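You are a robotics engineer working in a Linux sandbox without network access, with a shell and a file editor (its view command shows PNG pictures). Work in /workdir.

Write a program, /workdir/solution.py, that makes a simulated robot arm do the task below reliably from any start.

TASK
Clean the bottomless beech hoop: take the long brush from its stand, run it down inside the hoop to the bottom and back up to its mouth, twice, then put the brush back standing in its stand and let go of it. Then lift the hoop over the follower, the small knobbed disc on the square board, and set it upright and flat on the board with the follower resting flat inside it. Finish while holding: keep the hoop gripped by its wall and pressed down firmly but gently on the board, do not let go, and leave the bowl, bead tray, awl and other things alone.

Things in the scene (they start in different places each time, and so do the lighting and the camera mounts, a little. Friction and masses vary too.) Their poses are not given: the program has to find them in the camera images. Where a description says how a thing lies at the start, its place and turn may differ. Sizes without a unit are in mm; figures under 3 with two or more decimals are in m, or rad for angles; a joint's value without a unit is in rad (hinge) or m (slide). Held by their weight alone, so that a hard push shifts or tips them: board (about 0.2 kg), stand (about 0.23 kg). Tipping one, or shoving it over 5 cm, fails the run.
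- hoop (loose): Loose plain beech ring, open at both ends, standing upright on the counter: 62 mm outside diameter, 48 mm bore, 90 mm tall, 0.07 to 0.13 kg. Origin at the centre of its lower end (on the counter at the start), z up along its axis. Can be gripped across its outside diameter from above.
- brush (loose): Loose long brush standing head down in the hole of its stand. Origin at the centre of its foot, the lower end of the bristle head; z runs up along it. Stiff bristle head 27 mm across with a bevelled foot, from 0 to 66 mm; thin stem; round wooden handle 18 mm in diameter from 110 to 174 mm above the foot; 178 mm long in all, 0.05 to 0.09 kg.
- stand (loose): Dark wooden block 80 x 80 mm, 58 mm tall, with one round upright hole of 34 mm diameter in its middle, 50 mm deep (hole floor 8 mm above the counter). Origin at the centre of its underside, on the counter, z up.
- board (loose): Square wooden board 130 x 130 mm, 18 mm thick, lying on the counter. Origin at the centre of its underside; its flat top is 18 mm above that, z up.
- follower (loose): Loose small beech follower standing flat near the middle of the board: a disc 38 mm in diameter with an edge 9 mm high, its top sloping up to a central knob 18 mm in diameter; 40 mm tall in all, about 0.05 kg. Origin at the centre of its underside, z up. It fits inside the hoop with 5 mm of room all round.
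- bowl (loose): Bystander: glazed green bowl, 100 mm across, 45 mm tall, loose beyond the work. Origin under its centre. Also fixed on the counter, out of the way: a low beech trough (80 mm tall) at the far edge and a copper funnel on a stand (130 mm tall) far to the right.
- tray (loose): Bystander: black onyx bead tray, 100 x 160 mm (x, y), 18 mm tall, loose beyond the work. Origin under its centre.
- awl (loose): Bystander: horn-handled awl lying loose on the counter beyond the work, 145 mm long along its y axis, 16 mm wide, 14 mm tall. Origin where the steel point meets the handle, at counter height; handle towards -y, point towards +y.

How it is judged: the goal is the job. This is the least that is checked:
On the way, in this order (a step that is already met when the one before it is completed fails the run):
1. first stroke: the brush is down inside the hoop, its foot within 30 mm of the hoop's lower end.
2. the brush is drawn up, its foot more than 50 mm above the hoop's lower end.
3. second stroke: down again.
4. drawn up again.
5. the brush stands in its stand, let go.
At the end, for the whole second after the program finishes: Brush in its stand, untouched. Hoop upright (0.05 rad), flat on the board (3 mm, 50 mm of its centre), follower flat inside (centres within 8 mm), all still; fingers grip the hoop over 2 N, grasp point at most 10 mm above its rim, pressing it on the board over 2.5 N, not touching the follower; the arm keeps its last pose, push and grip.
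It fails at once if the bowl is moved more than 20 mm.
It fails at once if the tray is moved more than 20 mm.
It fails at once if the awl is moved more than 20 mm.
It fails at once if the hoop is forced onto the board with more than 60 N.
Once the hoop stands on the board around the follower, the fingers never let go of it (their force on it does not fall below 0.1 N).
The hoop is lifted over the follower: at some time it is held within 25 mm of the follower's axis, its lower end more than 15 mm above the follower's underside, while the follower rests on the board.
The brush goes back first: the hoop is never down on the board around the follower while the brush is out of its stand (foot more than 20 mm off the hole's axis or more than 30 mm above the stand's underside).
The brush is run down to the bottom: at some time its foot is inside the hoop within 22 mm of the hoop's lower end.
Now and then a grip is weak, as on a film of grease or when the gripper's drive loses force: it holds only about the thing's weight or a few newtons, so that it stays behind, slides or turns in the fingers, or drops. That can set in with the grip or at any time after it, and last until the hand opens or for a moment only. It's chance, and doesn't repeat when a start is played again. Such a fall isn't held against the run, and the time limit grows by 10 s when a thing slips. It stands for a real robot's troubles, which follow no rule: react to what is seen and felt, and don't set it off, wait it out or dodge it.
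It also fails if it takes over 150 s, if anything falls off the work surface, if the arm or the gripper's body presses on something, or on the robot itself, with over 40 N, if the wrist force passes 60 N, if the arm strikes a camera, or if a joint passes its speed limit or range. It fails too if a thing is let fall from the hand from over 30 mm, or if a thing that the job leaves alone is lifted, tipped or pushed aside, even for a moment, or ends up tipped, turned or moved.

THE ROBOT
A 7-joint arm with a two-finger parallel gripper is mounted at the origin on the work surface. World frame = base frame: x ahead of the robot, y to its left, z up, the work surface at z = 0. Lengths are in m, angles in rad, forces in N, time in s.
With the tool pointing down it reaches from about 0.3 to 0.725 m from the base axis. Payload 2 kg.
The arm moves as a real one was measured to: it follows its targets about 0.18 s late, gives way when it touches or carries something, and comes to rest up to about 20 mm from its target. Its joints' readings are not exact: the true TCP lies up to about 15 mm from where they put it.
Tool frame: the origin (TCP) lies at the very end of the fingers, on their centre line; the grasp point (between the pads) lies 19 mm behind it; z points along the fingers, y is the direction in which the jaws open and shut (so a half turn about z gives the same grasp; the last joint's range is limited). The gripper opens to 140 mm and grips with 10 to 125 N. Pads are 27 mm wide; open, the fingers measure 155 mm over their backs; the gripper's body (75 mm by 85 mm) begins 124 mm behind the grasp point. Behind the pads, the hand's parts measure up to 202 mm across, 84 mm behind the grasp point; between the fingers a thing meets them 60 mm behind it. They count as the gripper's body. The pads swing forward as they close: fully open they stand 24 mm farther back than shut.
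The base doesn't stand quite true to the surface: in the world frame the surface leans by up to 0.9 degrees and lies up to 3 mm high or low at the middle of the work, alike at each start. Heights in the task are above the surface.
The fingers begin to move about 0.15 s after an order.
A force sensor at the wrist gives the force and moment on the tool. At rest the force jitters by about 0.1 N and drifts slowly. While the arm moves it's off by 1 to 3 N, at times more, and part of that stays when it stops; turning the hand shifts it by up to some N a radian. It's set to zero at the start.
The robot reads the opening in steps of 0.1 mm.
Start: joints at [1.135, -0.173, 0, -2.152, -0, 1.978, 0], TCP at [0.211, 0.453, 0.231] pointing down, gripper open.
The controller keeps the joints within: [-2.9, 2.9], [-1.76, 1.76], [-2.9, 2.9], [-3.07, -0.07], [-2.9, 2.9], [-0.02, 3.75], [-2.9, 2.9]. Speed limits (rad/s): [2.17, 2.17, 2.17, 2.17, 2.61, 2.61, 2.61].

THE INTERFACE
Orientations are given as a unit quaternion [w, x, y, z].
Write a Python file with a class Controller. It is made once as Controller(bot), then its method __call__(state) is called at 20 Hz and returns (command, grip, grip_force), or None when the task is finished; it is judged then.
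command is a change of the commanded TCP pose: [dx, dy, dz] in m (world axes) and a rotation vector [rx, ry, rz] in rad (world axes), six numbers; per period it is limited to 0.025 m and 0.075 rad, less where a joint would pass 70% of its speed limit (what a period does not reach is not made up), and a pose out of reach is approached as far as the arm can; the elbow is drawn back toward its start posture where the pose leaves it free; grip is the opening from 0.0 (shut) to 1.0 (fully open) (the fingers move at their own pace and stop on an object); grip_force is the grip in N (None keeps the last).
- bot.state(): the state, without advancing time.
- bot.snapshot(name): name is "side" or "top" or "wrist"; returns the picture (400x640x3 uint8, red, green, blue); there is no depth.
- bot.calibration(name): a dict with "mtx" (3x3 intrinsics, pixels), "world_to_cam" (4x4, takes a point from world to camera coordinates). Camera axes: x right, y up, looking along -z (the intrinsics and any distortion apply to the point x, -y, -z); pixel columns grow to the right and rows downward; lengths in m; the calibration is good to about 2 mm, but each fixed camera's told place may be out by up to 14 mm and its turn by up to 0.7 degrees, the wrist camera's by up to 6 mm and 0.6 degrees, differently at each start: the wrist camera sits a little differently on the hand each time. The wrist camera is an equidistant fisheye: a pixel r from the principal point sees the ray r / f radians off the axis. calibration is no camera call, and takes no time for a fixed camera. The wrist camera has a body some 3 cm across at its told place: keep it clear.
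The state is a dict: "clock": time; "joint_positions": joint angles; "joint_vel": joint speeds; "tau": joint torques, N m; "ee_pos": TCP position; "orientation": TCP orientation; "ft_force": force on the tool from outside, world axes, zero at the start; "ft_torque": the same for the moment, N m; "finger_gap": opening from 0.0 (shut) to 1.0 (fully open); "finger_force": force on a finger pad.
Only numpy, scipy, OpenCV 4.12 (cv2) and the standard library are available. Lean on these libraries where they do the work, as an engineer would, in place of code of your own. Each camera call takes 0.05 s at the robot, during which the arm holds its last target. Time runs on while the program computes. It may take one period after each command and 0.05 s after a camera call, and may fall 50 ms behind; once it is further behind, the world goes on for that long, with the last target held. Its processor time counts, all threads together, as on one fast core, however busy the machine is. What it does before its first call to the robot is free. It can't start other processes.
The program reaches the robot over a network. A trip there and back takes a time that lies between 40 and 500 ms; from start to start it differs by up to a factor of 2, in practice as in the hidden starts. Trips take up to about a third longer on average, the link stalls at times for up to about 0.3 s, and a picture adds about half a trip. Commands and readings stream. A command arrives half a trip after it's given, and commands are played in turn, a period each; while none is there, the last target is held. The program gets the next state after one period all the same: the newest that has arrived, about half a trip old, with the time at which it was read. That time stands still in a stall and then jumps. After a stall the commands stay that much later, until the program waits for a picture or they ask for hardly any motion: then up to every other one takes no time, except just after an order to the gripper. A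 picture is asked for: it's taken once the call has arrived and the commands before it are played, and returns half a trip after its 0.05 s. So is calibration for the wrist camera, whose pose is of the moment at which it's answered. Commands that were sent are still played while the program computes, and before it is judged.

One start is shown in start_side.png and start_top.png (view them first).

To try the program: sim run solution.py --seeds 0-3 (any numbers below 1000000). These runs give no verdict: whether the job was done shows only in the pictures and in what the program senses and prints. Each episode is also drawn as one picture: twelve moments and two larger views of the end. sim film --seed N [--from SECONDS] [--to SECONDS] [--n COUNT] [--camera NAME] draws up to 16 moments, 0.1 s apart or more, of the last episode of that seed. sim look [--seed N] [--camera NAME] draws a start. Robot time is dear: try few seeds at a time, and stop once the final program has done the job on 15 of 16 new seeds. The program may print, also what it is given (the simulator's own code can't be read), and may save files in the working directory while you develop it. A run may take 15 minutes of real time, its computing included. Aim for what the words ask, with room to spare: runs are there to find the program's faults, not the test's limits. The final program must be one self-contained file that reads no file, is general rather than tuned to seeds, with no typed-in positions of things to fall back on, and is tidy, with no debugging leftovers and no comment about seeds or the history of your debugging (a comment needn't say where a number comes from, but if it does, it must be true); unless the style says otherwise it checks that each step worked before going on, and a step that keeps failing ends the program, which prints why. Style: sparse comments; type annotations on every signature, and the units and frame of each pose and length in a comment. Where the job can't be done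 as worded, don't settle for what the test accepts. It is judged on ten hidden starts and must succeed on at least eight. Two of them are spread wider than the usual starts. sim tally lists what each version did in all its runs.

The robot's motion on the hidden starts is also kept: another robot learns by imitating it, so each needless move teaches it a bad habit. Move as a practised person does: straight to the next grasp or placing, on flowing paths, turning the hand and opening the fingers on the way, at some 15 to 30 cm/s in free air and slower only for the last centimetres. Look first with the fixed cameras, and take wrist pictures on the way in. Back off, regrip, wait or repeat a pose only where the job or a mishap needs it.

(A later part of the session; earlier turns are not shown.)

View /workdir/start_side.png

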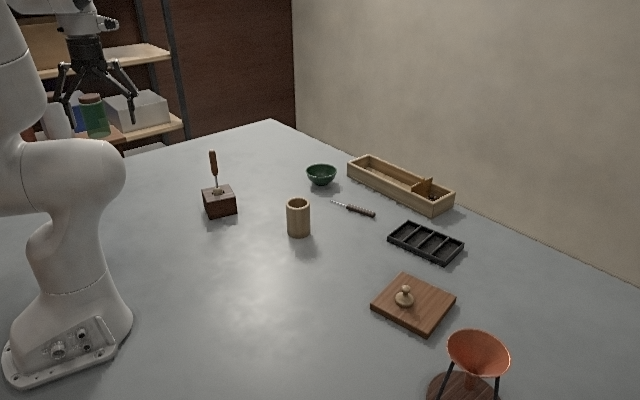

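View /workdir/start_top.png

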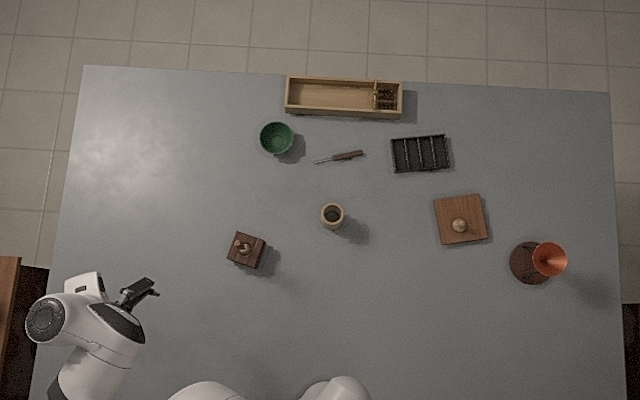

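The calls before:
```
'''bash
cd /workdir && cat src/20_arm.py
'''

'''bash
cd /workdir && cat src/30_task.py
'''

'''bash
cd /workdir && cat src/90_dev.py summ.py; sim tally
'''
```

```text


# --------------------------------------------------------------------------------------------- arm
# A "place" is the TCP's x, y, z (m, world) and the hand's yaw, pitch and roll (rad, about z, then
# y, then x). With all three zero the fingers point down and tool x lies along world x.

Command = tuple[Array, float, float]
Steps = Generator[Command, None, Any]

PERIOD = 0.05  # s
FREE_SPEED, NEAR_SPEED, SLOW_SPEED = 0.29, 0.16, 0.05  # m/s
ACCELERATION = 0.9  # m/s^2
BRISK = (1, 2, 2, 1)  # smoothing of the progress along a path, a weight per period
STEADY = (3, 5, 5, 4, 3, 2, 2, 1, 1, 1)  # the same, shaped so that the arm stops without swinging
MAX_OPENING = 0.140  # m, along tool y
GRIP_FORCE = 45.0  # N

# Modified Denavit-Hartenberg a (m), d (m) and twist (quarter turns).
LINKS = [(0, 0.333, 0), (0, 0, -1), (0, 0.316, 1), (0.0825, 0, 1), (-0.0825, 0.384, -1), (0, 0, 1), (0.088, 0, 1)]
FLANGE, TCP = 0.107, 0.3509  # m along the last joint's axis
# Narrower than the arm's own limits, to keep the elbow bent and up; rad.
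JOINT_LIMITS = np.array([[-2.2, -1.5, -1.8, -3.07, -2.9, -0.02, -2.9], [2.2, 1.5, 1.8, -0.6, 2.9, 3.75, 2.9]])
POSTURE_PULL = 0.028 * np.array([0, 1, 1, 1, 1, 1, 0])  # per period
# A model of the arm's impedance and friction, for feedforward.
JOINT_STIFFNESS = np.diag([40.0, 30, 50, 25, 35, 25, 10])  # N m/rad
JOINT_DAMPING = np.diag([4.0, 6, 5, 5, 3, 2, 1])  # N m s/rad
FLANGE_STIFFNESS = np.array([400.0, 400, 400, 15, 15, 15])  # N/m, N m/rad
FLANGE_DAMPING = np.array([37.0, 37, 37, 2, 2, 2])  # N s/m, N m s/rad
EVEN_LAG = 0.11  # s
FRICTION = np.array([0.6, 0.5, 0.7, 0.75, 0.65, 0.72, 0.4])  # N m
TORQUE_BIAS = np.array([0, 0, 0, 0, 0.15, -0.58, 0.05])  # N m
SAG_FORCE = 2.8  # N, down at the flange


def place_pose(place: Array) -> Array:
    """World pose of the tool at a place."""
    pose = make_pose(place[:3])
    pose[:3, :3] = Rotation.from_euler("ZYX", place[3:] + [0, 0, np.pi]).as_matrix()
    return pose


def pose_place(pose: Array, near_yaw: float) -> Array:
    """Place of a world pose of the tool, with its yaw within half a turn of `near_yaw` (rad)."""
    yaw, pitch, roll = Rotation.from_matrix(pose[:3, :3] * [1, -1, -1]).as_euler("ZYX")
    return np.r_[pose[:3, 3], near_yaw + (yaw - near_yaw + np.pi) % (2 * np.pi) - np.pi, pitch, roll]


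def raised(place: Array, height: float) -> Array:
    """The place, `height` (m) higher."""
    return place + [0, 0, height, 0, 0, 0]


def pose_change(start: Array, end: Array) -> Array:
    """Shift (m) and rotation vector (rad) from one pose to another, in world axes."""
    return np.r_[end[:3, 3] - start[:3, 3], Rotation.from_matrix(end[:3, :3] @ start[:3, :3].T).as_rotvec()]


def shifted(pose: Array, change: Array) -> Array:
    """The pose after a shift (m) and a turn (rad) in world axes."""
    result = make_pose(pose[:3, 3] + change[:3], change[3:])
    result[:3, :3] = result[:3, :3] @ pose[:3, :3]
    return result


def kinematics(joints: Array) -> tuple[Array, Array, Array]:
    """World pose of the tool, and the Jacobians (world axes) of the TCP and of the flange."""
    frame, frames = np.eye(4), []
    for (a, d, twist), angle in zip(LINKS, joints):
        cos, sin, level = np.cos(angle), np.sin(angle), 1 - abs(twist)
        frame = frame @ [[cos, -sin, 0, a], [sin * level, cos * level, -twist, -d * twist],
                         [sin * twist, cos * twist, level, d * level], [0, 0, 0, 1]]
        frames.append(frame)
    axes, origins = np.array(frames)[:, :3, 2], np.array(frames)[:, :3, 3]
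    tcp, flange = (np.hstack([np.cross(axes, origins[-1] + length * axes[-1] - origins), axes]).T
                   for length in (TCP, FLANGE))
    return frame @ make_pose(TCP * UP), tcp, flange


def joint_step(joints: Array, target: Array, posture: Array) -> Array:
    """One period's joint motion (rad) towards a world pose of the tool, with the elbow drawn to a posture (rad)."""
    pose, jacobian, _ = kinematics(joints)
    inverse = jacobian.T @ np.linalg.inv(jacobian @ jacobian.T + 1e-4 * np.eye(6))
    return inverse @ pose_change(pose, target) + (np.eye(7) - inverse @ jacobian) @ (POSTURE_PULL * (posture - joints))


def timed_path(places: Sequence[Array], blend: float, speed: float, slow_length: float,
               smoothing: Sequence[int]) -> Array:
    """One place per period along a polyline whose corners are rounded from `blend` (m) away.

    The TCP moves at up to `speed` (m/s), and slowly over the last `slow_length` (m).
    """
    scale = np.array([1, 1, 1, 0.25, 0.4, 0.4])  # m/rad
    corners = np.array(places) * scale
    corners = corners[np.r_[True, np.linalg.norm(np.diff(corners[:-1], axis=0), axis=1) > 0.004, True]]
    points, u = [corners[:1]], np.linspace(0, 1, 25)[:, None]
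    for i in range(1, len(corners) - 1):
        legs = [(corners[j] - corners[i]) * (0.9 if j in (0, len(corners) - 1) else 0.5) for j in (i - 1, i + 1)]
        entry, leave = (unit(leg) * min(blend, np.linalg.norm(leg)) for leg in legs)
        points.append(corners[i] + (1 - u) ** 2 * entry + u ** 2 * leave)
    points = np.vstack([*points, corners[-1:]])
    arc = np.r_[0, np.cumsum(np.linalg.norm(np.diff(points, axis=0), axis=1) + 1e-9)]
    along = interp1d(arc, points, axis=0, fill_value="extrapolate")
    even, step = np.linspace(0, arc[-1], max(5, int(arc[-1] / 0.003)), retstep=True)
    curvature = np.linalg.norm(np.gradient(np.gradient(along(even), step, axis=0), step, axis=0), axis=1)
    limit = np.minimum(speed, np.sqrt(ACCELERATION / (curvature + 1e-6)).clip(0.03))
    limit[even > arc[-1] - slow_length] = min(speed, SLOW_SPEED)
    limit[[0, -1]] = 0
    speeds = np.sqrt((limit ** 2 + 2 * ACCELERATION * abs(even[:, None] - even)).min(axis=1))
    times = np.r_[0, np.cumsum(2 * step / (speeds[1:] + speeds[:-1]))]
    progress = np.interp(np.linspace(0, times[-1], int(times[-1] / PERIOD) + 2), times, even)
    return along(np.cumsum(np.convolve(np.diff(progress), smoothing)) / sum(smoothing)) / scale


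class Arm:
    """Follows places closely in spite of the arm's softness, its friction and the link's delay."""

    def __init__(self, state: dict[str, Any], trip: float, watch: Callable[[], None]) -> None:
        self.state, self.watch = state, watch
        self.delay = round((trip + 0.2) / PERIOD)  # periods from a command to the reading that shows it
        self.place = pose_place(self.pose, bearing(state["ee_pos"]))
        self.sent = make_pose(0.003 * UP) @ self.pose  # the robot's target, which the TCP hangs below
        self.posture = self.joints = np.array(state["joint_positions"])
        self.sliding = np.zeros(7)  # which way each joint's friction was last overcome, -1 to 1
        self.trim = np.zeros(3)  # m, world: learnt correction
        self.stray = 0.0  # m, level: how far the work point was last read off its path
        self.work_point = np.zeros(3)  # m, tool frame: the point that is steered
        self.push = 0.0  # N, down at the TCP
        self.opening = MAX_OPENING  # m
        self.history: deque[tuple[Array, Array]] = deque(maxlen=self.delay + 7)
        self.rest(state)

    @property
    def pose(self) -> Array:
        """World pose of the tool as last read."""
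        pose = make_pose(self.state["ee_pos"])
        pose[:3, :3] = Rotation.from_quat(self.state["orientation"], scalar_first=True).as_matrix()
        return pose

    @property
    def gap(self) -> float:
        """Opening (m) as last read."""
        return self.state["finger_gap"] * MAX_OPENING

    def rest(self, state: dict[str, Any]) -> None:
        """Take a reading made in free air after every command was played."""
        self.state = state
        self.history.extend([(place_pose(self.place), self.trim)] * self.history.maxlen)
        missed = pose_change(self.pose, place_pose(self.place))
        if np.linalg.norm(missed[:3]) > 0.012 or np.linalg.norm(missed[3:]) > 0.025:  # the robot cut commands short
            self.sent = shifted(self.sent, -missed)

    def margin(self, *places: Array) -> float:
        """How far (rad) the joints would stay from their limits on the way through the places."""
        joints, least = self.joints, np.inf
        for place in timed_path([self.place, *places], 0.04, FREE_SPEED, 0.0, BRISK):
            motion = joint_step(joints, place_pose(place), self.posture)
            joints = joints + motion
            least = min(least, *(joints - JOINT_LIMITS[0]), *(JOINT_LIMITS[1] - joints),
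                        10 * (0.09 - abs(motion).max()))
        return float(least)

    def update_trim(self) -> None:
        """Learn the lasting error from the reading's distance to the stretch of path it belongs to."""
        past = list(self.history)[:9]
        errors = np.array([transform(pose, self.work_point) for pose, _ in past])
        errors -= transform(self.pose, self.work_point)
        error = errors[np.linalg.norm(errors, axis=1).argmin()].copy()
        self.stray = float(np.hypot(*error[:2]))
        if np.ptp(errors[:, :2], axis=0).max() < 0.008:
            error[2] *= np.ptp(errors[:, 2]) < 0.002
            error -= error.clip(-0.0004, 0.0004)
            self.trim = (self.trim + 0.2 * (past[-3][1] + error - self.trim)).clip(-0.015, 0.015)

    def lead(self, motion: Array) -> Array:
        """How far ahead of the tool (m, rad; world axes) its target must be for this joint motion (rad)."""
        _, tcp, flange = kinematics(self.joints)
        stiffness = JOINT_STIFFNESS + flange.T * FLANGE_STIFFNESS @ flange
        damping = JOINT_DAMPING + flange.T * FLANGE_DAMPING @ flange
        torque = (FRICTION * self.sliding + TORQUE_BIAS + SAG_FORCE * flange[2] - self.push * tcp[2]
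                  + (damping - EVEN_LAG * stiffness) @ motion / PERIOD)
        return tcp @ np.linalg.solve(stiffness, torque)

    def step(self, place: Array, trimming: bool = True) -> Steps:
        """Send one period's command."""
        self.watch()
        if trimming:
            self.update_trim()
        self.place = place
        self.history.append((place_pose(place), self.trim))
        target = make_pose(self.trim) @ place_pose(place)
        motion = joint_step(self.joints, target, self.posture)
        self.joints = self.joints + motion
        self.sliding = (self.sliding + motion / 0.002).clip(-1, 1)
        change = pose_change(self.sent, target) + self.lead(motion)
        change /= max(1.0, np.linalg.norm(change[:3]) / 0.024, np.linalg.norm(change[3:]) / 0.07)
        self.sent = shifted(self.sent, change)
        yield change, self.opening / MAX_OPENING, GRIP_FORCE

    def hold(self, seconds: float) -> Steps:
        for _ in range(round(seconds / PERIOD)):
            yield from self.step(self.place, trimming=False)

    def wait_for(self, done: Callable[[], bool], timeout: float, trimming: bool = False) -> Steps:
        """Stay in place until done() holds, or for `timeout` (s); returns whether it holds."""
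        for _ in range(round(timeout / PERIOD)):
            if done():
                break
            yield from self.step(self.place, trimming)
        return done()

    def move(self, *places: Array, blend: float = 0.05, speed: float = FREE_SPEED, slow_length: float = 0.0,
             smoothing: Sequence[int] = BRISK, gate: tuple[float, float] | None = None) -> Steps:
        """Move through the places; see timed_path().

        gate: a distance (m) short of the end that is passed only when the arm strays less than so much (m).
        """
        for place in timed_path([self.place, *places], blend, speed, slow_length, smoothing):
            if gate and np.linalg.norm(place[:3] - places[-1][:3]) <= gate[0]:
                yield from self.wait_for(lambda: self.stray < gate[1], 2.5, trimming=True)
                gate = None
            yield from self.step(place)
```

```text


# -------------------------------------------------------------------------------------------- task

@dataclass
class Grasp:
    height: float  # m: TCP above the thing's lower end
    width: float  # m: of the thing, between the pads
    opening: float  # m: on the way in


GRASPS = {BRUSH: Grasp(0.120, 0.018, 0.066), HOOP: Grasp(0.052, 0.062, 0.094)}
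SAFE_HEIGHT = 0.225  # m, world: the TCP passes over everything here
KEEP_OFF = 0.125  # m, level: from the TCP to the standing brush
PRESS_FORCE = 10.0  # N
BUMP_FORCE = 16.0  # N
MAX_TRIES = 8


class Failure(Exception):
    """The job cannot be finished."""


class Mishap(Exception):
    """Something went wrong that another try may mend."""


class Dropped(Mishap):
    """The fingers have lost what they held."""


class WeakGrip(Mishap):
    """The fingers barely hold."""


class NotSeen(Mishap):
    """The wrist camera does not show a thing where it was expected."""


def camera_pose(calibration: dict[str, Any]) -> Array:
    """World pose of a camera as the robot tells it."""
    return np.linalg.inv(calibration["world_to_cam"]) @ np.diag([1.0, -1, -1, 1])


def slipped_poses(thing: Turned, pose: Array, turns: Sequence[float]) -> list[Array]:
    """World poses of a held thing after sliding along its axis and turning (rad) about the jaws' axis."""
    pads = make_pose((GRASPS[thing].height + 0.019) * UP)
    slides = np.arange(-0.036, 0.03, 0.006) if thing is HOOP else np.arange(-0.018, 0.05, 0.006)  # m
    return [pose @ pads @ make_pose(-slide * UP, [0, turn, 0]) @ np.linalg.inv(pads)
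            for slide in slides for turn in turns]


def clearance(start: Array, end: Array, point: Array) -> float:
    """Distance (m) of a point from a segment, all in the world's xy plane."""
    along = np.clip((point - start) @ (end - start) / ((end - start) @ (end - start) + 1e-9), 0, 1)
    return float(np.linalg.norm(start + along * (end - start) - point))


def route(start: Array, ends: Sequence[Array], brush: Array) -> list[Array]:
    """Shortest way to one of the ends that keeps the hand off the standing brush; world xy, m."""
    ring = [brush + radius * heading(angle)[:2] for radius in (0.14, 0.18) for angle in np.arange(0, 2 * np.pi, 0.26)]
    wanted = min(KEEP_OFF, np.linalg.norm(start - brush))

    def cost(way: list[Array]) -> float:
        legs = list(zip([start, *way], way))
        nearest = min(clearance(a, b, brush) for a, b in legs)
        stretch = max(abs(np.hypot(*point) - 0.52) for point in way) - 0.19
        return sum(np.linalg.norm(b - a) for a, b in legs) + 20 * (max(0, wanted - nearest) + max(0, stretch))

    return min([[end] for end in ends] + [[via, end] for end in ends for via in ring], key=cost)


class Controller:
    def __init__(self, bot: Any) -> None:
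        self.bot = bot
        self.things: dict[Thing, Array] = {}  # world poses, as the arm's readings put them
        self.top_offset: Array | None = None  # m, world: from the top camera's positions to those
        self.up = UP  # the counter's normal, likewise
        self.well: Thing | None = STAND  # what the brush stands in
        self.disturbed = False  # the thing to take has been dropped
        self.thrown = np.zeros(3)  # m, world: which way it was going
        self.held: Turned | None = None
        self.in_hand = np.eye(4)  # pose of the held thing in the tool frame
        self.picked_at, self.picked_pose = np.zeros(6), np.eye(4)  # the hand's place, the thing's world pose
        self.put_back_range = 0.0  # m from there, within which a weak grip is renewed there
        self.grace = 0.0  # periods for which a high wrist force is no surprise
        self.forces: deque[Array] = deque(maxlen=3)  # N, world
        self.squeezes: deque[float] = deque(maxlen=3)  # N, on a pad
        self.rest_force = 0.0  # N, up: the wrist's reading in free air
        self.strokes, self.at_bottom = 0, False
        self.arm: Arm | None = None
        self.steps = self.run()

    def __call__(self, state: dict[str, Any]) -> Command | None:
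        if self.arm:
            self.arm.state = state
        try:
            return next(self.steps, None)
        except Failure as failure:
            print(f"Giving up: {failure}.")
            return None

    def run(self) -> Steps:
        self.first_view = self.top_view()
        self.survey(self.first_view)
        if missing := [thing.name for thing in (STAND, HOOP, BOARD, FOLLOWER) if thing not in self.things]:
            raise Failure(f"the top camera does not show the {', '.join(missing)}")
        self.things[BRUSH] = self.floor(STAND)
        self.start_arm()
        yield from self.persist(BRUSH, self.brush_job)
        yield from self.persist(HOOP, self.hoop_job)

    # -------------------------------------------------------------------------------------- seeing

    def top_view(self) -> View:
        calibration = self.bot.calibration("top")
        return View(self.bot.snapshot("top"), np.array(calibration["mtx"]), camera_pose(calibration), False)

    def from_top(self, pose: Array) -> Array:
        """A world pose found by the top camera, as the arm's readings would put it."""
        return pose if self.top_offset is None else make_pose(self.top_offset) @ pose

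    def survey(self, view: View) -> dict[Thing, Array]:
        found = {thing: aimed(self.from_top(pose), self.up) for thing, pose in find_things(view).items()}
        self.things.update(found)
        return found

    def start_arm(self) -> None:
        """Time the link, and find the wrist camera's seat from its picture of the fingers."""
        image = self.bot.snapshot("wrist")
        asked = self.bot.state()["clock"]
        calibration = self.bot.calibration("wrist")
        state = self.bot.state()
        self.arm = Arm(state, min(0.6, state["clock"] - asked), self.watch)
        self.home = self.arm.place
        self.intrinsics = np.array(calibration["mtx"])
        told = np.linalg.inv(self.arm.pose) @ camera_pose(calibration)  # tool frame
        view, hand = View(image, self.intrinsics, told, True), Hand(self.arm.gap)
        pads = fit(view, Body(hand, search(view, Body(hand, np.eye(4)), [], 0.011).pose), [], MOUNT)
        if pads.support < 0.5:
            raise Failure("the wrist camera does not show the fingers")
        self.mount = np.linalg.inv(pads.pose) @ told  # the camera in the tool frame

    def look_from(self, *places: Array, blend: float = 0.05) -> Steps:
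        """Move through the places and return the wrist camera's view from the last."""
        yield from self.arm.move(*places, blend=blend, smoothing=STEADY)
        yield from self.arm.hold(0.2)
        image = self.bot.snapshot("wrist")
        self.arm.rest(self.bot.state())
        self.watch()
        self.rest_force = self.arm.state["ft_force"][2]
        view = View(image, self.intrinsics, self.arm.pose @ self.mount, True)
        if self.held:
            self.see_in_hand(view)
        return view

    def others(self, thing: Thing) -> list[Body]:
        """What may hide a thing from the wrist camera."""
        near = [Body(other, pose) for other, pose in self.things.items() if other not in (thing, BOARD)
                and np.linalg.norm(pose[:2, 3] - self.things[thing][:2, 3]) < 0.15]
        return [Body(Hand(self.arm.gap), self.arm.pose), *near]

    def locate(self, view: View, thing: Thing, radius: float) -> None:
        """Find a standing thing within `radius` (m) of where it is thought to be, with what rests on it."""
        before = self.things[thing]
        riders = [FOLLOWER] * (thing is BOARD) + [BRUSH] * (thing is self.well and self.held is not BRUSH)
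        others = self.others(thing)
        rough = search(view, Body(thing, before), [body for body in others if body.shape not in riders], radius).pose
        for body in others:
            if body.shape in riders:
                body.pose = rough @ np.linalg.inv(before) @ body.pose
        sight = transform(rough, thing.height * UP) - view.pose[:3, 3]
        guesses = [make_pose(sight / sight[2] * rise) @ rough for rise in (-0.009, 0, 0.009)]
        found = fit_among(view, thing, guesses, others, STANDING)
        if found.support < 0.33:
            raise NotSeen(f"the {thing.name} is not where it was seen")
        if found.pose[:3, 2] @ UP > np.cos(0.06):
            self.up = unit(self.up + (1 if thing is BOARD else 3) * found.pose[:3, 2])
        shift = found.pose[:3, 3] - before[:3, 3]
        self.things[thing] = found.pose
        if self.top_offset is None:
            self.top_offset, riders = shift, [other for other in self.things if other is not thing]
        for rider in riders:
            self.things[rider] = aimed(make_pose(shift) @ self.things[rider], self.up)

    def refine(self, view: View, thing: Thing, guesses: Sequence[Array], spread: Sequence[float],
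               radius: float = 0.0) -> None:
        """Find a thing from guesses at its world pose; see fit_among()."""
        found = fit_among(view, thing, guesses, self.others(thing), spread, radius)
        if found.support < (0.2 if thing is FOLLOWER else 0.3):
            raise NotSeen(f"the {thing.name} is not where it was seen")
        self.things[thing] = found.pose

    def see_in_hand(self, view: View) -> None:
        """Measure how the held thing sits in the fingers, where it may have slid or turned."""
        thing, tool = self.held, self.arm.pose
        hand = [Body(Hand(self.arm.gap), tool)]
        found = fit(view, Body(thing, tool @ self.in_hand), hand, IN_HAND)
        for turns, enough in (([0.0], 0.55), (np.arange(-0.35, 0.36, 0.07), 0.38)):
            if found.support < enough:
                guesses = slipped_poses(thing, tool @ self.in_hand, turns)
                slipped = fit_among(view, thing, guesses, hand, IN_HAND, 0.006)
                found = slipped if slipped.support > found.support + 0.05 else found
        self.things[thing] = found.pose
        self.in_hand = np.linalg.inv(tool) @ found.pose
        self.arm.work_point = self.in_hand[:3, 3]

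    def see_loose(self, view: View, thing: Turned) -> None:
        """Find the thing that is about to be gripped."""
        pose = self.things[thing]
        if not self.stands(thing):
            self.refine(view, thing, [pose @ make_pose([0, 0, 0], [0, turn, 0]) for turn in (-0.07, 0, 0.07)],
                        LYING, 0.03)
        elif thing is HOOP:
            self.locate(view, HOOP, 0.07 if self.disturbed else 0.025)
        elif not self.well:
            self.refine(view, BRUSH, [pose], LOOSE, 0.03)
        else:
            self.locate(view, self.well, 0.07 if self.disturbed else 0.05)
            floor = self.floor(self.well)
            if self.disturbed:
                radius, wall = (STAND.hole_radius, 0.05) if self.well is STAND else (BORE_RADIUS, 0.058)
                self.refine(view, BRUSH, leaning_poses(floor, radius - BRUSH.radius, wall), SEATED)
            else:
                self.things[BRUSH] = fit(view, Body(BRUSH, floor), self.others(BRUSH), SEATED).pose

    # ------------------------------------------------------------------------------------ geometry

    def at(self, thing: Thing, height: float = 0.0) -> Array:
        """World point (m) on a thing's axis, `height` (m) from its origin."""
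        return transform(self.things[thing], height * UP)

    def stands(self, thing: Thing) -> bool:
        return self.things[thing][2, 2] > 0.7

    def floor(self, well: Thing) -> Array:
        """World pose of the brush standing straight in the stand or in the hoop."""
        return aimed(self.things[well] @ make_pose((HOLE_FLOOR if well is STAND else 0) * UP), self.up)

    def slide(self) -> float:
        """How far (m) the held thing has slid out of the fingers."""
        return float(np.linalg.inv(self.in_hand)[2, 3] - GRASPS[self.held].height)

    def slanted(self) -> bool:
        """Whether the held thing sits across the fingers, as one picked up lying does."""
        return self.in_hand[2, 2] > -np.cos(0.4)

    def grasp_place(self, thing: Turned) -> Array:
        """Place at which to grip a standing thing: in line with it, leaning only to reach far out."""
        point = self.at(thing, GRASPS[thing].height)
        yaw = bearing(point)
        to_brush = self.at(BRUSH) - point
        if thing is HOOP and np.hypot(*to_brush[:2]) < KEEP_OFF:
            yaw += (bearing(to_brush) - yaw + np.pi / 2) % np.pi - np.pi / 2
        reach = max(np.hypot(*self.at(other)[:2]) for other in (STAND, HOOP)) if thing is BRUSH else 0.0
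        pose = aimed(place_pose(np.r_[point, yaw, 0, 0]), -self.things[thing][:3, 2])
        return pose_place(pose @ make_pose([0, 0, 0], [0, max(0.0, reach - 0.64) / 0.46, 0]), yaw)

    def lying_grasp_place(self, thing: Turned) -> Array:
        """Place at which to grip a lying thing, slanted so that the hand can then stand it up."""
        options = []
        flipped = self.things[thing] @ make_pose(thing.height * UP, [0, np.pi, 0])
        for pose in [self.things[thing]] + [flipped] * (thing is HOOP):
            point = transform(pose, GRASPS[thing].height * UP)
            for pitch in (0.8, 0.65, 0.5, 0.35):
                for turns in (-1, 0, 1):
                    place = np.r_[point, bearing(pose[:3, 2]) + 2 * np.pi * turns, pitch, 0]
                    if abs(place[3] - bearing(point)) < 3.6:
                        margin = self.arm.margin(raised(place, 0.2), place)
                        likely = 0.04 * (pose[:3, 2] @ self.thrown > 0)  # a thing topples top first
                        score = min(margin, 0.15) + 0.05 * pitch - 0.005 * abs(place[3]) + likely
                        options.append((score if margin > 0 else -1.0, place, pose))
        score, place, self.things[thing] = max(options, key=lambda option: option[0])
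        if score == -1.0:
            raise Failure(f"the fallen {thing.name} lies where the hand cannot take it")
        return place

    def carrying(self, position: Array, yaw: float) -> Array:
        """Place, at about this yaw (rad), at which the held thing stands upright on a world position (m)."""
        pose = aimed(place_pose(np.r_[0, 0, 0, yaw, 0, 0]), self.up, self.in_hand[:3, 2])
        pose[:3, 3] = position - pose[:3, :3] @ self.in_hand[:3, 3]
        return pose_place(pose, yaw)

    def carrying_yaw(self, position: Array) -> float:
        """Yaw (rad) with which to bring the held thing to a world position (m)."""
        if not self.slanted():
            return bearing(position)

        def room(yaw: float) -> float:
            joints = self.arm.margin(raised(self.arm.place, 0.15), self.carrying(position, yaw))
            brush = clearance(position[:2], (position - 0.25 * heading(yaw))[:2], self.at(BRUSH)[:2])
            return min(0.4, joints, np.inf if self.held is BRUSH else 5 * (brush - 0.07))

        return max(bearing(position) + np.array([0, 0.5, -0.5, 1, -1, 1.5, -1.5]), key=room)

    def lifted(self, height: float) -> list[Array]:
< truncated lines 297-323 >
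..._FORCE

    def foot(self) -> Array:
        """World position (m) of the held thing's lower end, as last read."""
        return transform(self.arm.pose, self.in_hand[:3, 3])

    def watch(self) -> None:
        """Called before every command: counts the strokes, and raises what has gone wrong."""
        arm = self.arm
        self.forces.append(np.array(arm.state["ft_force"]))
        self.squeezes.append(arm.state["finger_force"])
        if self.held and arm.gap < GRASPS[self.held].width - 0.006:
            raise Dropped(f"the {self.held.name} slipped out of the fingers")
        if self.held is BRUSH:
            x, y, height = transform(np.linalg.inv(self.things[HOOP]), self.foot())
            if np.hypot(x, y) < BORE_RADIUS and height < 0.02:
                self.at_bottom = True
            elif self.at_bottom and height > 0.07:
                self.strokes, self.at_bottom = self.strokes + 1, False
        if (self.held and self.grip_is_weak()
                and np.linalg.norm(arm.place[:3] - self.picked_at[:3]) < self.put_back_range):
            raise WeakGrip(f"the grip on the {self.held.name} is weak")
        self.grace -= 1
        if self.grace < 0 and np.linalg.norm(self.forces, axis=1).min() > BUMP_FORCE:
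            raise Mishap("the hand ran into something")

    def grip(self, thing: Turned) -> Steps:
        arm, width = self.arm, GRASPS[thing].width
        arm.opening = 0.0
        yield from arm.wait_for(lambda: arm.gap < width + 0.003 and self.squeezes[-1] > 1 or arm.gap < width / 2, 1.8)
        if abs(arm.gap - width) > 0.005:
            raise NotSeen(f"the fingers missed the {thing.name}")
        self.squeezes.append(GRIP_FORCE)
        seen = np.linalg.inv(arm.pose) @ self.things[thing]
        height = np.linalg.inv(seen)[2, 3]
        axis = unit(seen[:3, 2] * [1, 0, 1])  # the pads centre the thing and square it
        origin = transform(seen, height * UP) * [1, 0, 1] - height * axis
        self.in_hand = np.eye(4)
        self.in_hand[:3] = np.column_stack([np.cross([0, -1, 0], axis), [0, -1, 0], axis, origin])
        self.held, arm.work_point = thing, origin
        self.picked_at, self.picked_pose = arm.place, self.things[thing]
        self.put_back_range = np.inf if thing is HOOP and self.stands(HOOP) else 0.045

    def release(self, opening: float) -> Steps:
        """Open the fingers to `opening` (m)."""
        self.held, self.arm.work_point, self.arm.opening = None, np.zeros(3), opening
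        yield from self.arm.hold(0.25)

    def touch_down(self, depth: float) -> Steps:
        """Creep down, by `depth` (m) at most, until the wrist feels a support; returns whether it does."""
        arm, floor = self.arm, self.arm.place[2] - depth
        for _ in range(round(depth / 0.0007) + arm.delay):
            if min(force[2] for force in self.forces) > self.rest_force + 2.5:
                return True
            yield from arm.step(raised(arm.place, -0.0007 * (arm.place[2] > floor)), trimming=False)
        return False

    def take(self, thing: Turned) -> Steps:
        arm, grasp = self.arm, GRASPS[thing]
        arm.opening = grasp.opening
        standing, headroom = self.stands(thing), thing.height - grasp.height
        place = self.grasp_place(thing) if standing else self.lying_grasp_place(thing)
        hover = raised(place, headroom + (0.06 if self.disturbed else 0.04))
        view = yield from self.look_from(*self.over_the_brush(hover))
        self.see_loose(view, thing)
        if standing:
            place = self.grasp_place(thing)
            entry = np.r_[self.at(thing, thing.height + 0.006), place[3:]]
            yield from arm.move(entry, place, blend=0.025, speed=NEAR_SPEED, slow_length=0.01, gate=(0.001, 0.003))
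        else:
            place = pose_place(place_pose(np.r_[self.at(thing, grasp.height), bearing(self.things[thing][:3, 2]),
                                                place[4], 0]), place[3])
            yield from arm.move(raised(place, 0.05), raised(place, 0.006 if thing is BRUSH else -0.008),
                                blend=0.02, speed=NEAR_SPEED, slow_length=0.02)
            if thing is BRUSH:
                arm.opening = grasp.width + 0.022
                yield from self.touch_down(0.02)
                yield from arm.move(np.r_[arm.place[:2], arm.pose[2, 3] - 0.001, arm.place[3:]])
                self.things[BRUSH][2, 3] += arm.pose[2, 3] - place[2] + 0.012 - 0.0135 * np.sin(place[4])
        yield from self.grip(thing)
        self.disturbed = False

    # ------------------------------------------------------------------------------------- mishaps

    def persist(self, thing: Turned, job: Callable[[], Steps]) -> Steps:
        """Do the job with this thing, mending mishaps."""
        mishap = None
        for _ in range(MAX_TRIES):
            try:
                if mishap:
                    yield from self.mend(thing, mishap)
                if not self.held:
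                    yield from self.take(thing)
                return (yield from job())
            except Mishap as caught:
                mishap = caught
                print(f"{self.arm.state['clock']:.1f} s: {mishap}.")
        raise Failure(f"after {MAX_TRIES} tries with the {thing.name}, {mishap}")

    def mend(self, thing: Turned, mishap: Mishap) -> Steps:
        arm = self.arm
        arm.push, self.put_back_range, self.grace = 0.0, 0.0, np.inf
        if isinstance(mishap, WeakGrip):
            yield from self.regrip(thing)
        else:
            foot, arm.trim = self.foot(), np.zeros(3)
            if isinstance(mishap, Dropped):
                self.held, self.disturbed, self.at_bottom = None, True, False
                self.thrown, arm.work_point = arm.place[:3] - arm.pose[:3, 3], np.zeros(3)
            arm.place = raised(arm.place, max(0.0, arm.pose[2, 3] - arm.place[2]))  # stop pushing at once
            if isinstance(mishap, Dropped):
                yield from arm.move(np.r_[arm.place[:2], max(arm.place[2], SAFE_HEIGHT), arm.place[3:]])
                yield from self.guess_landing(thing, foot)
            elif not self.held:
                yield from self.release(GRASPS[thing].opening)
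            if isinstance(mishap, NotSeen):
                yield from self.survey_again(thing)
        self.grace = arm.delay + 8

    def regrip(self, thing: Turned) -> Steps:
        """Set the held thing down where it was picked up, and grip it afresh."""
        arm, goal, width = self.arm, self.picked_at, GRASPS[thing].width
        way = []
        if thing is HOOP and np.linalg.norm(arm.place[:2] - goal[:2]) > 0.01:
            way = [np.r_[point, max(arm.place[2], goal[2] + 0.04), goal[3:]]
                   for point in route(arm.place[:2], [goal[:2]], self.at(BRUSH)[:2])]
        yield from arm.move(*way, raised(goal, max(0.0, self.slide())), blend=0.03, slow_length=0.02)
        self.things[thing] = self.picked_pose
        yield from self.release(width + 0.024)
        yield from arm.move(goal, speed=NEAR_SPEED)
        yield from arm.wait_for(lambda: arm.gap > width + 0.01, 1.5)
        yield from self.grip(thing)

    def guess_landing(self, thing: Turned, foot: Array) -> Steps:
        """Work out where a thing has come to rest that slipped with its lower end at this world point (m)."""
        if thing is HOOP:
            on_board = abs(transform(np.linalg.inv(self.things[BOARD]), foot)[:2]).max() < BOARD.radius
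            level = self.at(BOARD, BOARD.height)[2] if on_board else self.picked_pose[2, 3]
            self.things[HOOP] = aimed(make_pose([*foot[:2], level]), self.up)
            return
        self.well = min((STAND, HOOP), key=lambda well: np.linalg.norm(self.at(well)[:2] - foot[:2]))
        self.things[BRUSH] = self.floor(self.well)
        if np.linalg.norm(self.at(self.well)[:2] - foot[:2]) > 0.05:
            yield from self.survey_again(BRUSH)

    def survey_again(self, thing: Turned) -> Steps:
        """Move out of the top camera's way and find everything anew."""
        arm = self.arm
        height = max(arm.place[2], SAFE_HEIGHT + (0.1 if self.held else 0.01))
        yield from arm.move(np.r_[arm.place[:2], height, arm.place[3:]], np.r_[self.home[:2], height, self.home[3:]])
        view = self.top_view()
        arm.rest(self.bot.state())
        found = self.survey(view)
        self.disturbed = True
        if thing is not self.held and thing not in found:
            fallen = find_fallen(view, self.first_view, thing)
            pose = self.from_top(fallen.pose)
            wells = [well for well in (STAND, HOOP) if np.linalg.norm(self.at(well)[:2] - pose[:2, 3]) < 0.03]
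            if fallen.support > 0.5:
                self.things[thing] = pose
                if thing is BRUSH:
                    self.well = wells[0] if wells and self.stands(BRUSH) else None
            elif thing is HOOP or not self.well:
                raise Failure(f"the {thing.name} is nowhere to be seen")
        if self.well and self.held is not BRUSH:
            self.things[BRUSH] = self.floor(self.well)

    # ----------------------------------------------------------------------------------------- job

    def brush_job(self) -> Steps:
        if self.strokes + self.at_bottom < 2:
            yield from self.clean_hoop()
        yield from self.return_brush()
        if self.strokes < 2:
            raise Mishap("the brush has not made two full strokes")

    def clean_hoop(self) -> Steps:
        """The strokes still to do; the last one's way up is the start of the way back to the stand."""
        arm = self.arm
        above = self.at(HOOP, HOOP.height + 0.038)
        yaw = self.carrying_yaw(above)
        view = yield from self.look_from(*self.lifted(above[2] + 0.012), self.carrying(above, yaw))
        self.locate(view, HOOP, 0.03)
        entry, mouth, bottom = (self.carrying(self.at(HOOP, height), yaw)
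                                for height in (HOOP.height + 0.012, HOOP.height - 0.004, 0.010))
        self.well, self.picked_pose, self.put_back_range = HOOP, self.floor(HOOP), 0.0
        self.picked_at = raised(bottom, -0.010 - self.slide())
        for stroke in range(2 - self.strokes):
            if stroke:
                yield from arm.move(mouth, speed=NEAR_SPEED)
                yield from arm.move(bottom, speed=NEAR_SPEED, slow_length=0.01)
            else:
                yield from arm.move(entry, bottom, blend=0.015, speed=NEAR_SPEED, slow_length=0.01,
                                    gate=(HOOP.height - 0.002, 0.006))
            if self.slide() > 0.014 or self.grip_is_weak():
                raise WeakGrip("the brush does not sit firmly in the fingers")

    def return_brush(self) -> Steps:
        arm = self.arm
        above = self.at(STAND, STAND.height + 0.032)
        yaw = self.carrying_yaw(above)
        clear, slide = self.at(HOOP, HOOP.height + 0.06)[2], self.slide()
        view = yield from self.look_from(*self.lifted(clear), self.carrying(np.r_[above[:2], clear - 0.035], yaw),
                                         self.carrying(above, yaw))
        if self.slide() > slide + 0.025:  # the brush may not have come all the way up between the strokes
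            self.strokes = min(self.strokes, 1)
        self.locate(view, STAND, 0.025)
        self.put_back_range = 0.0
        yield from arm.move(self.carrying(self.at(STAND, STAND.height + 0.016), yaw),
                            self.carrying(self.at(STAND, HOLE_FLOOR), yaw),
                            blend=0.012, speed=0.07, slow_length=0.008, gate=(STAND.height - 0.002, 0.003))
        if not (yield from arm.wait_for(lambda: self.foot()[2] < self.at(STAND, STAND.height - 0.015)[2], 1.2)):
            raise Mishap("the brush does not go into its stand")
        self.well, self.things[BRUSH] = STAND, self.floor(STAND)
        yield from self.release(GRASPS[HOOP if self.strokes >= 2 else BRUSH].opening)

    def hoop_job(self) -> Steps:
        arm = self.arm
        above = self.at(FOLLOWER, FOLLOWER.height + 0.022)
        yaw = self.carrying_yaw(above)
        # The hoop would hide the follower from straight above, so the picture is taken a little short of it.
        viewpoints = [(above + 0.07 * heading(yaw + side))[:2] for side in (-1.65, -1.0, 0, 1.0, 1.65)]
        *vias, viewpoint = route(arm.place[:2], viewpoints, self.at(BRUSH)[:2])
        way = [self.carrying(np.r_[via, above[2]], bearing(via) + yaw - bearing(above)) for via in vias]
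        view = yield from self.look_from(*self.lifted(above[2] + 0.008), *way,
                                         self.carrying(np.r_[viewpoint, above[2]], yaw))
        if self.slide() > 0.014 and self.put_back_range:
            raise WeakGrip("the hoop has slid in the fingers")
        self.locate(view, BOARD, 0.035)
        self.refine(view, FOLLOWER, [self.things[FOLLOWER]], LEVEL, 0.015)
        self.put_back_range = 0.0
        yield from arm.move(self.carrying(self.at(FOLLOWER, FOLLOWER.height + 0.022), yaw),
                            self.carrying(self.at(FOLLOWER, 0.002), yaw),
                            blend=0.02, speed=NEAR_SPEED, slow_length=0.04, gate=(0.018, 0.0025))
        yield from self.press()

    def press(self) -> Steps:
        """Press the hoop straight down on the board, and check that it stands around the follower."""
        arm = self.arm
        self.grace = np.inf
        for arm.push in np.linspace(0, PRESS_FORCE, 13)[1:]:
            yield from arm.hold(PERIOD)
        for _ in range(6):
            yield from arm.hold(0.25)
            image = self.bot.snapshot("wrist")
            arm.state = self.bot.state()
            force = arm.state["ft_force"][2] - self.rest_force
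            if 0.6 * PRESS_FORCE < force < 1.7 * PRESS_FORCE:
                break
            sink = (PRESS_FORCE - force) / 650  # m: the arm gives about 650 N/m
            for _ in range(10):
                yield from arm.step(raised(arm.place, -sink / 10), trimming=False)
        else:
            raise Mishap("the hoop cannot be pressed down")
        view = View(image, self.intrinsics, arm.pose @ self.mount, True)
        self.see_in_hand(view)
        hoop = Body(HOOP, self.things[HOOP])
        ticks = np.arange(-0.008, 0.009, 0.002)
        knob = fit_among(view, KNOB, [hoop.pose @ make_pose([x, y, 0]) for x in ticks for y in ticks], [hoop], SEATED)
        off_centre = np.linalg.norm(knob.pose[:3, 3] - self.at(HOOP))
        print(f"end: knob {knob.support:.2f}", np.round((knob.pose[:3, 3] - self.at(HOOP)) * 1e3, 1), f"gap {self.at(HOOP)[2] - self.at(FOLLOWER)[2]:.4f} press {force:.1f} tilt {np.degrees(np.arccos(hoop.pose[:3, 2] @ self.things[BOARD][:3, 2])):.1f}")  # DEVP
        astray = not self.slanted() and (knob.support < 0.2 or off_centre > 0.007)
        if astray or self.at(HOOP)[2] > self.at(FOLLOWER, 0.010)[2]:
            raise Mishap("the hoop does not stand around the follower")
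```

```text

import pickle as _pk, time as _tm, sys as _sys
_L=dict(log=[],fits=[],views=[],ev=[])
_V=View.__init__
def _vi(s,im,K,p,f): _V(s,im,K,p,f); s.id=len(_L['views']); _L['views'].append((im,K,p,f,len(_L['log'])))
View.__init__=_vi
_nm=lambda b:getattr(b,'name',None) or b.inner*2
_fit,_among=fit,fit_among
def fit(view,body,others,spread):
    r=_fit(view,body,others,spread);c=_sys._getframe(1).f_code.co_name
    if c!='fit_among': _L['fits'].append((view.id,_nm(body.shape),body.pose,[(_nm(o.shape),o.pose) for o in others],spread,0,r.pose,r.support,c))
    return r
def fit_among(view,shape,poses,others,spread,radius=0.0):
    r=_among(view,shape,poses,others,spread,radius)
    _L['fits'].append((view.id,_nm(shape),poses[len(poses)//2],[(_nm(o.shape),o.pose) for o in others],spread,radius,r.pose,r.support,_sys._getframe(1).f_code.co_name+'*')); return r
_C=Controller
class Controller(_C):
    def __call__(s,st):
        t=_tm.process_time()
        try: r=_C.__call__(s,st)
        except Exception as e:
            import traceback; print(''.join(traceback.format_exc().splitlines(True)[-7:])); r=None
        a=s.arm; names=[];g=s.steps
        while g is not None and getattr(g,'gi_frame',None): names.append(g.gi_code.co_name); g=g.gi_yieldfrom
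        if a: _L['log'].append(dict(st=a.state,place=a.place.copy(),sent=a.sent.copy(),trim=a.trim.copy(),wp=a.work_point.copy(),op=a.opening,sl=a.sliding.copy(),names=names,cpu=_tm.process_time()-t,delay=a.delay,q=a.joints.copy(),held=s.held and s.held.name,inh=s.in_hand,cmd=r))
        if r is None:
            _L['things']={k.name:v for k,v in s.things.items()}
            fn=f'/workdir/data/run_{_tm.time():.3f}.pkl';_pk.dump(_L,open(fn,'wb')); print('log',fn[-12:-4])
        elif INJECT: r=INJECT(s,names,r)
        return r
INJECT=None
from rep import *
ims=[]
for k in sys.argv[1:]:
    L=load(k);g=L['log'];d={}
    for f in L['fits']:
        if f[0]>1 and 'find' not in f[8]: d.setdefault((f[0],f[1]),[]).append(f[7])
    waits={}
    for l in g:
        if 'wait_for' in l['names'] and 'move' in l['names']: waits[l['names'][-4]]=waits.get(l['names'][-4],0)+1
    hoop=[f for f in L['fits'] if f[1]=='hoop' and f[8]=='locate*'];st=[f for f in L['fits'] if f[1]=='stand' and f[8]=='locate*']
    H=hoop[0][6];z=np.array([(np.linalg.inv(H)@pose(l['st'])@l['inh'])[:3,3] for l in g if l['held']=='brush']);ins=z[np.hypot(z[:,0],z[:,1])<.024]
    i=np.flatnonzero(ins[:,2]<.025);lat=np.hypot(*ins[ins[:,2]<.09][:,:2].T).max()
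    print(k,' '.join(f'{n[:3]}{max(v):.2f}' for (i_,n),v in d.items()),waits,'| foot min %.0f mid %.0f lat %.1f'%(ins[:,2].min()*1e3,ins[i[0]:i[-1],2].max()*1e3,lat*1e3),'hoop moved',np.round((hoop[1][6]-H)[:3,3]*1e3,1) if len(hoop)>1 else '','F',np.round(g[-1]['st']['ft_force'],1))
    x=sheet(L,240,False);ims+=x[:8]+[x[0]*0]*(8-len(x[:8]))
save('b.png',grid(ims,8))
versions 1-4: 22 runs
version 5, dev.py: 3 runs, on seeds 5-7; peak wrist force 10 N, highest fall 0 mm, largest shift of a thing to be left alone 0 mm
version 6, dev.py: 1 runs, on seeds 8; peak wrist force 11 N, highest fall 2 mm, largest shift of a thing to be left alone 0 mm
version 7, dev.py: 1 runs, on seeds 9; peak wrist force 24 N, highest fall 41 mm, largest shift of a thing to be left alone 0 mm
version 8, dev.py: 1 runs, on seeds 10; peak wrist force 11 N, highest fall 0 mm, largest shift of a thing to be left alone 0 mm
version 9, dev.py: 1 runs, on seeds 9; peak wrist force 29 N, highest fall 41 mm, largest shift of a thing to be left alone 1 mm
version 10, dev.py: 1 runs, on seeds 10; peak wrist force 25 N, highest fall 89 mm, largest shift of a thing to be left alone 0 mm
version 11, dev.py: 1 runs, on seeds 11; peak wrist force 13 N, highest fall 66 mm, largest shift of a thing to be left alone 0 mm
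version 12, dev.py: 1 runs, on seeds 12; peak wrist force 12 N, highest fall 34 mm, largest shift of a thing to be left alone 0 mm
version 13, dev.py: 1 runs, on seeds 13; peak wrist force 20 N, highest fall 0 mm, largest shift of a thing to be left alone 0 mm
version 14, dev.py: 1 runs, on seeds 13; peak wrist force 17 N, highest fall 2 mm, largest shift of a thing to be left alone 0 mm
version 15, dev.py: 1 runs, on seeds 14; peak wrist force 16 N, highest fall 8 mm, largest shift of a thing to be left alone 0 mm
version 16, dev.py: 8 runs, on seeds 20-27; peak wrist force 13 N, highest fall 1 mm, largest shift of a thing to be left alone 0 mm
The program as it stands hasn't run.
```

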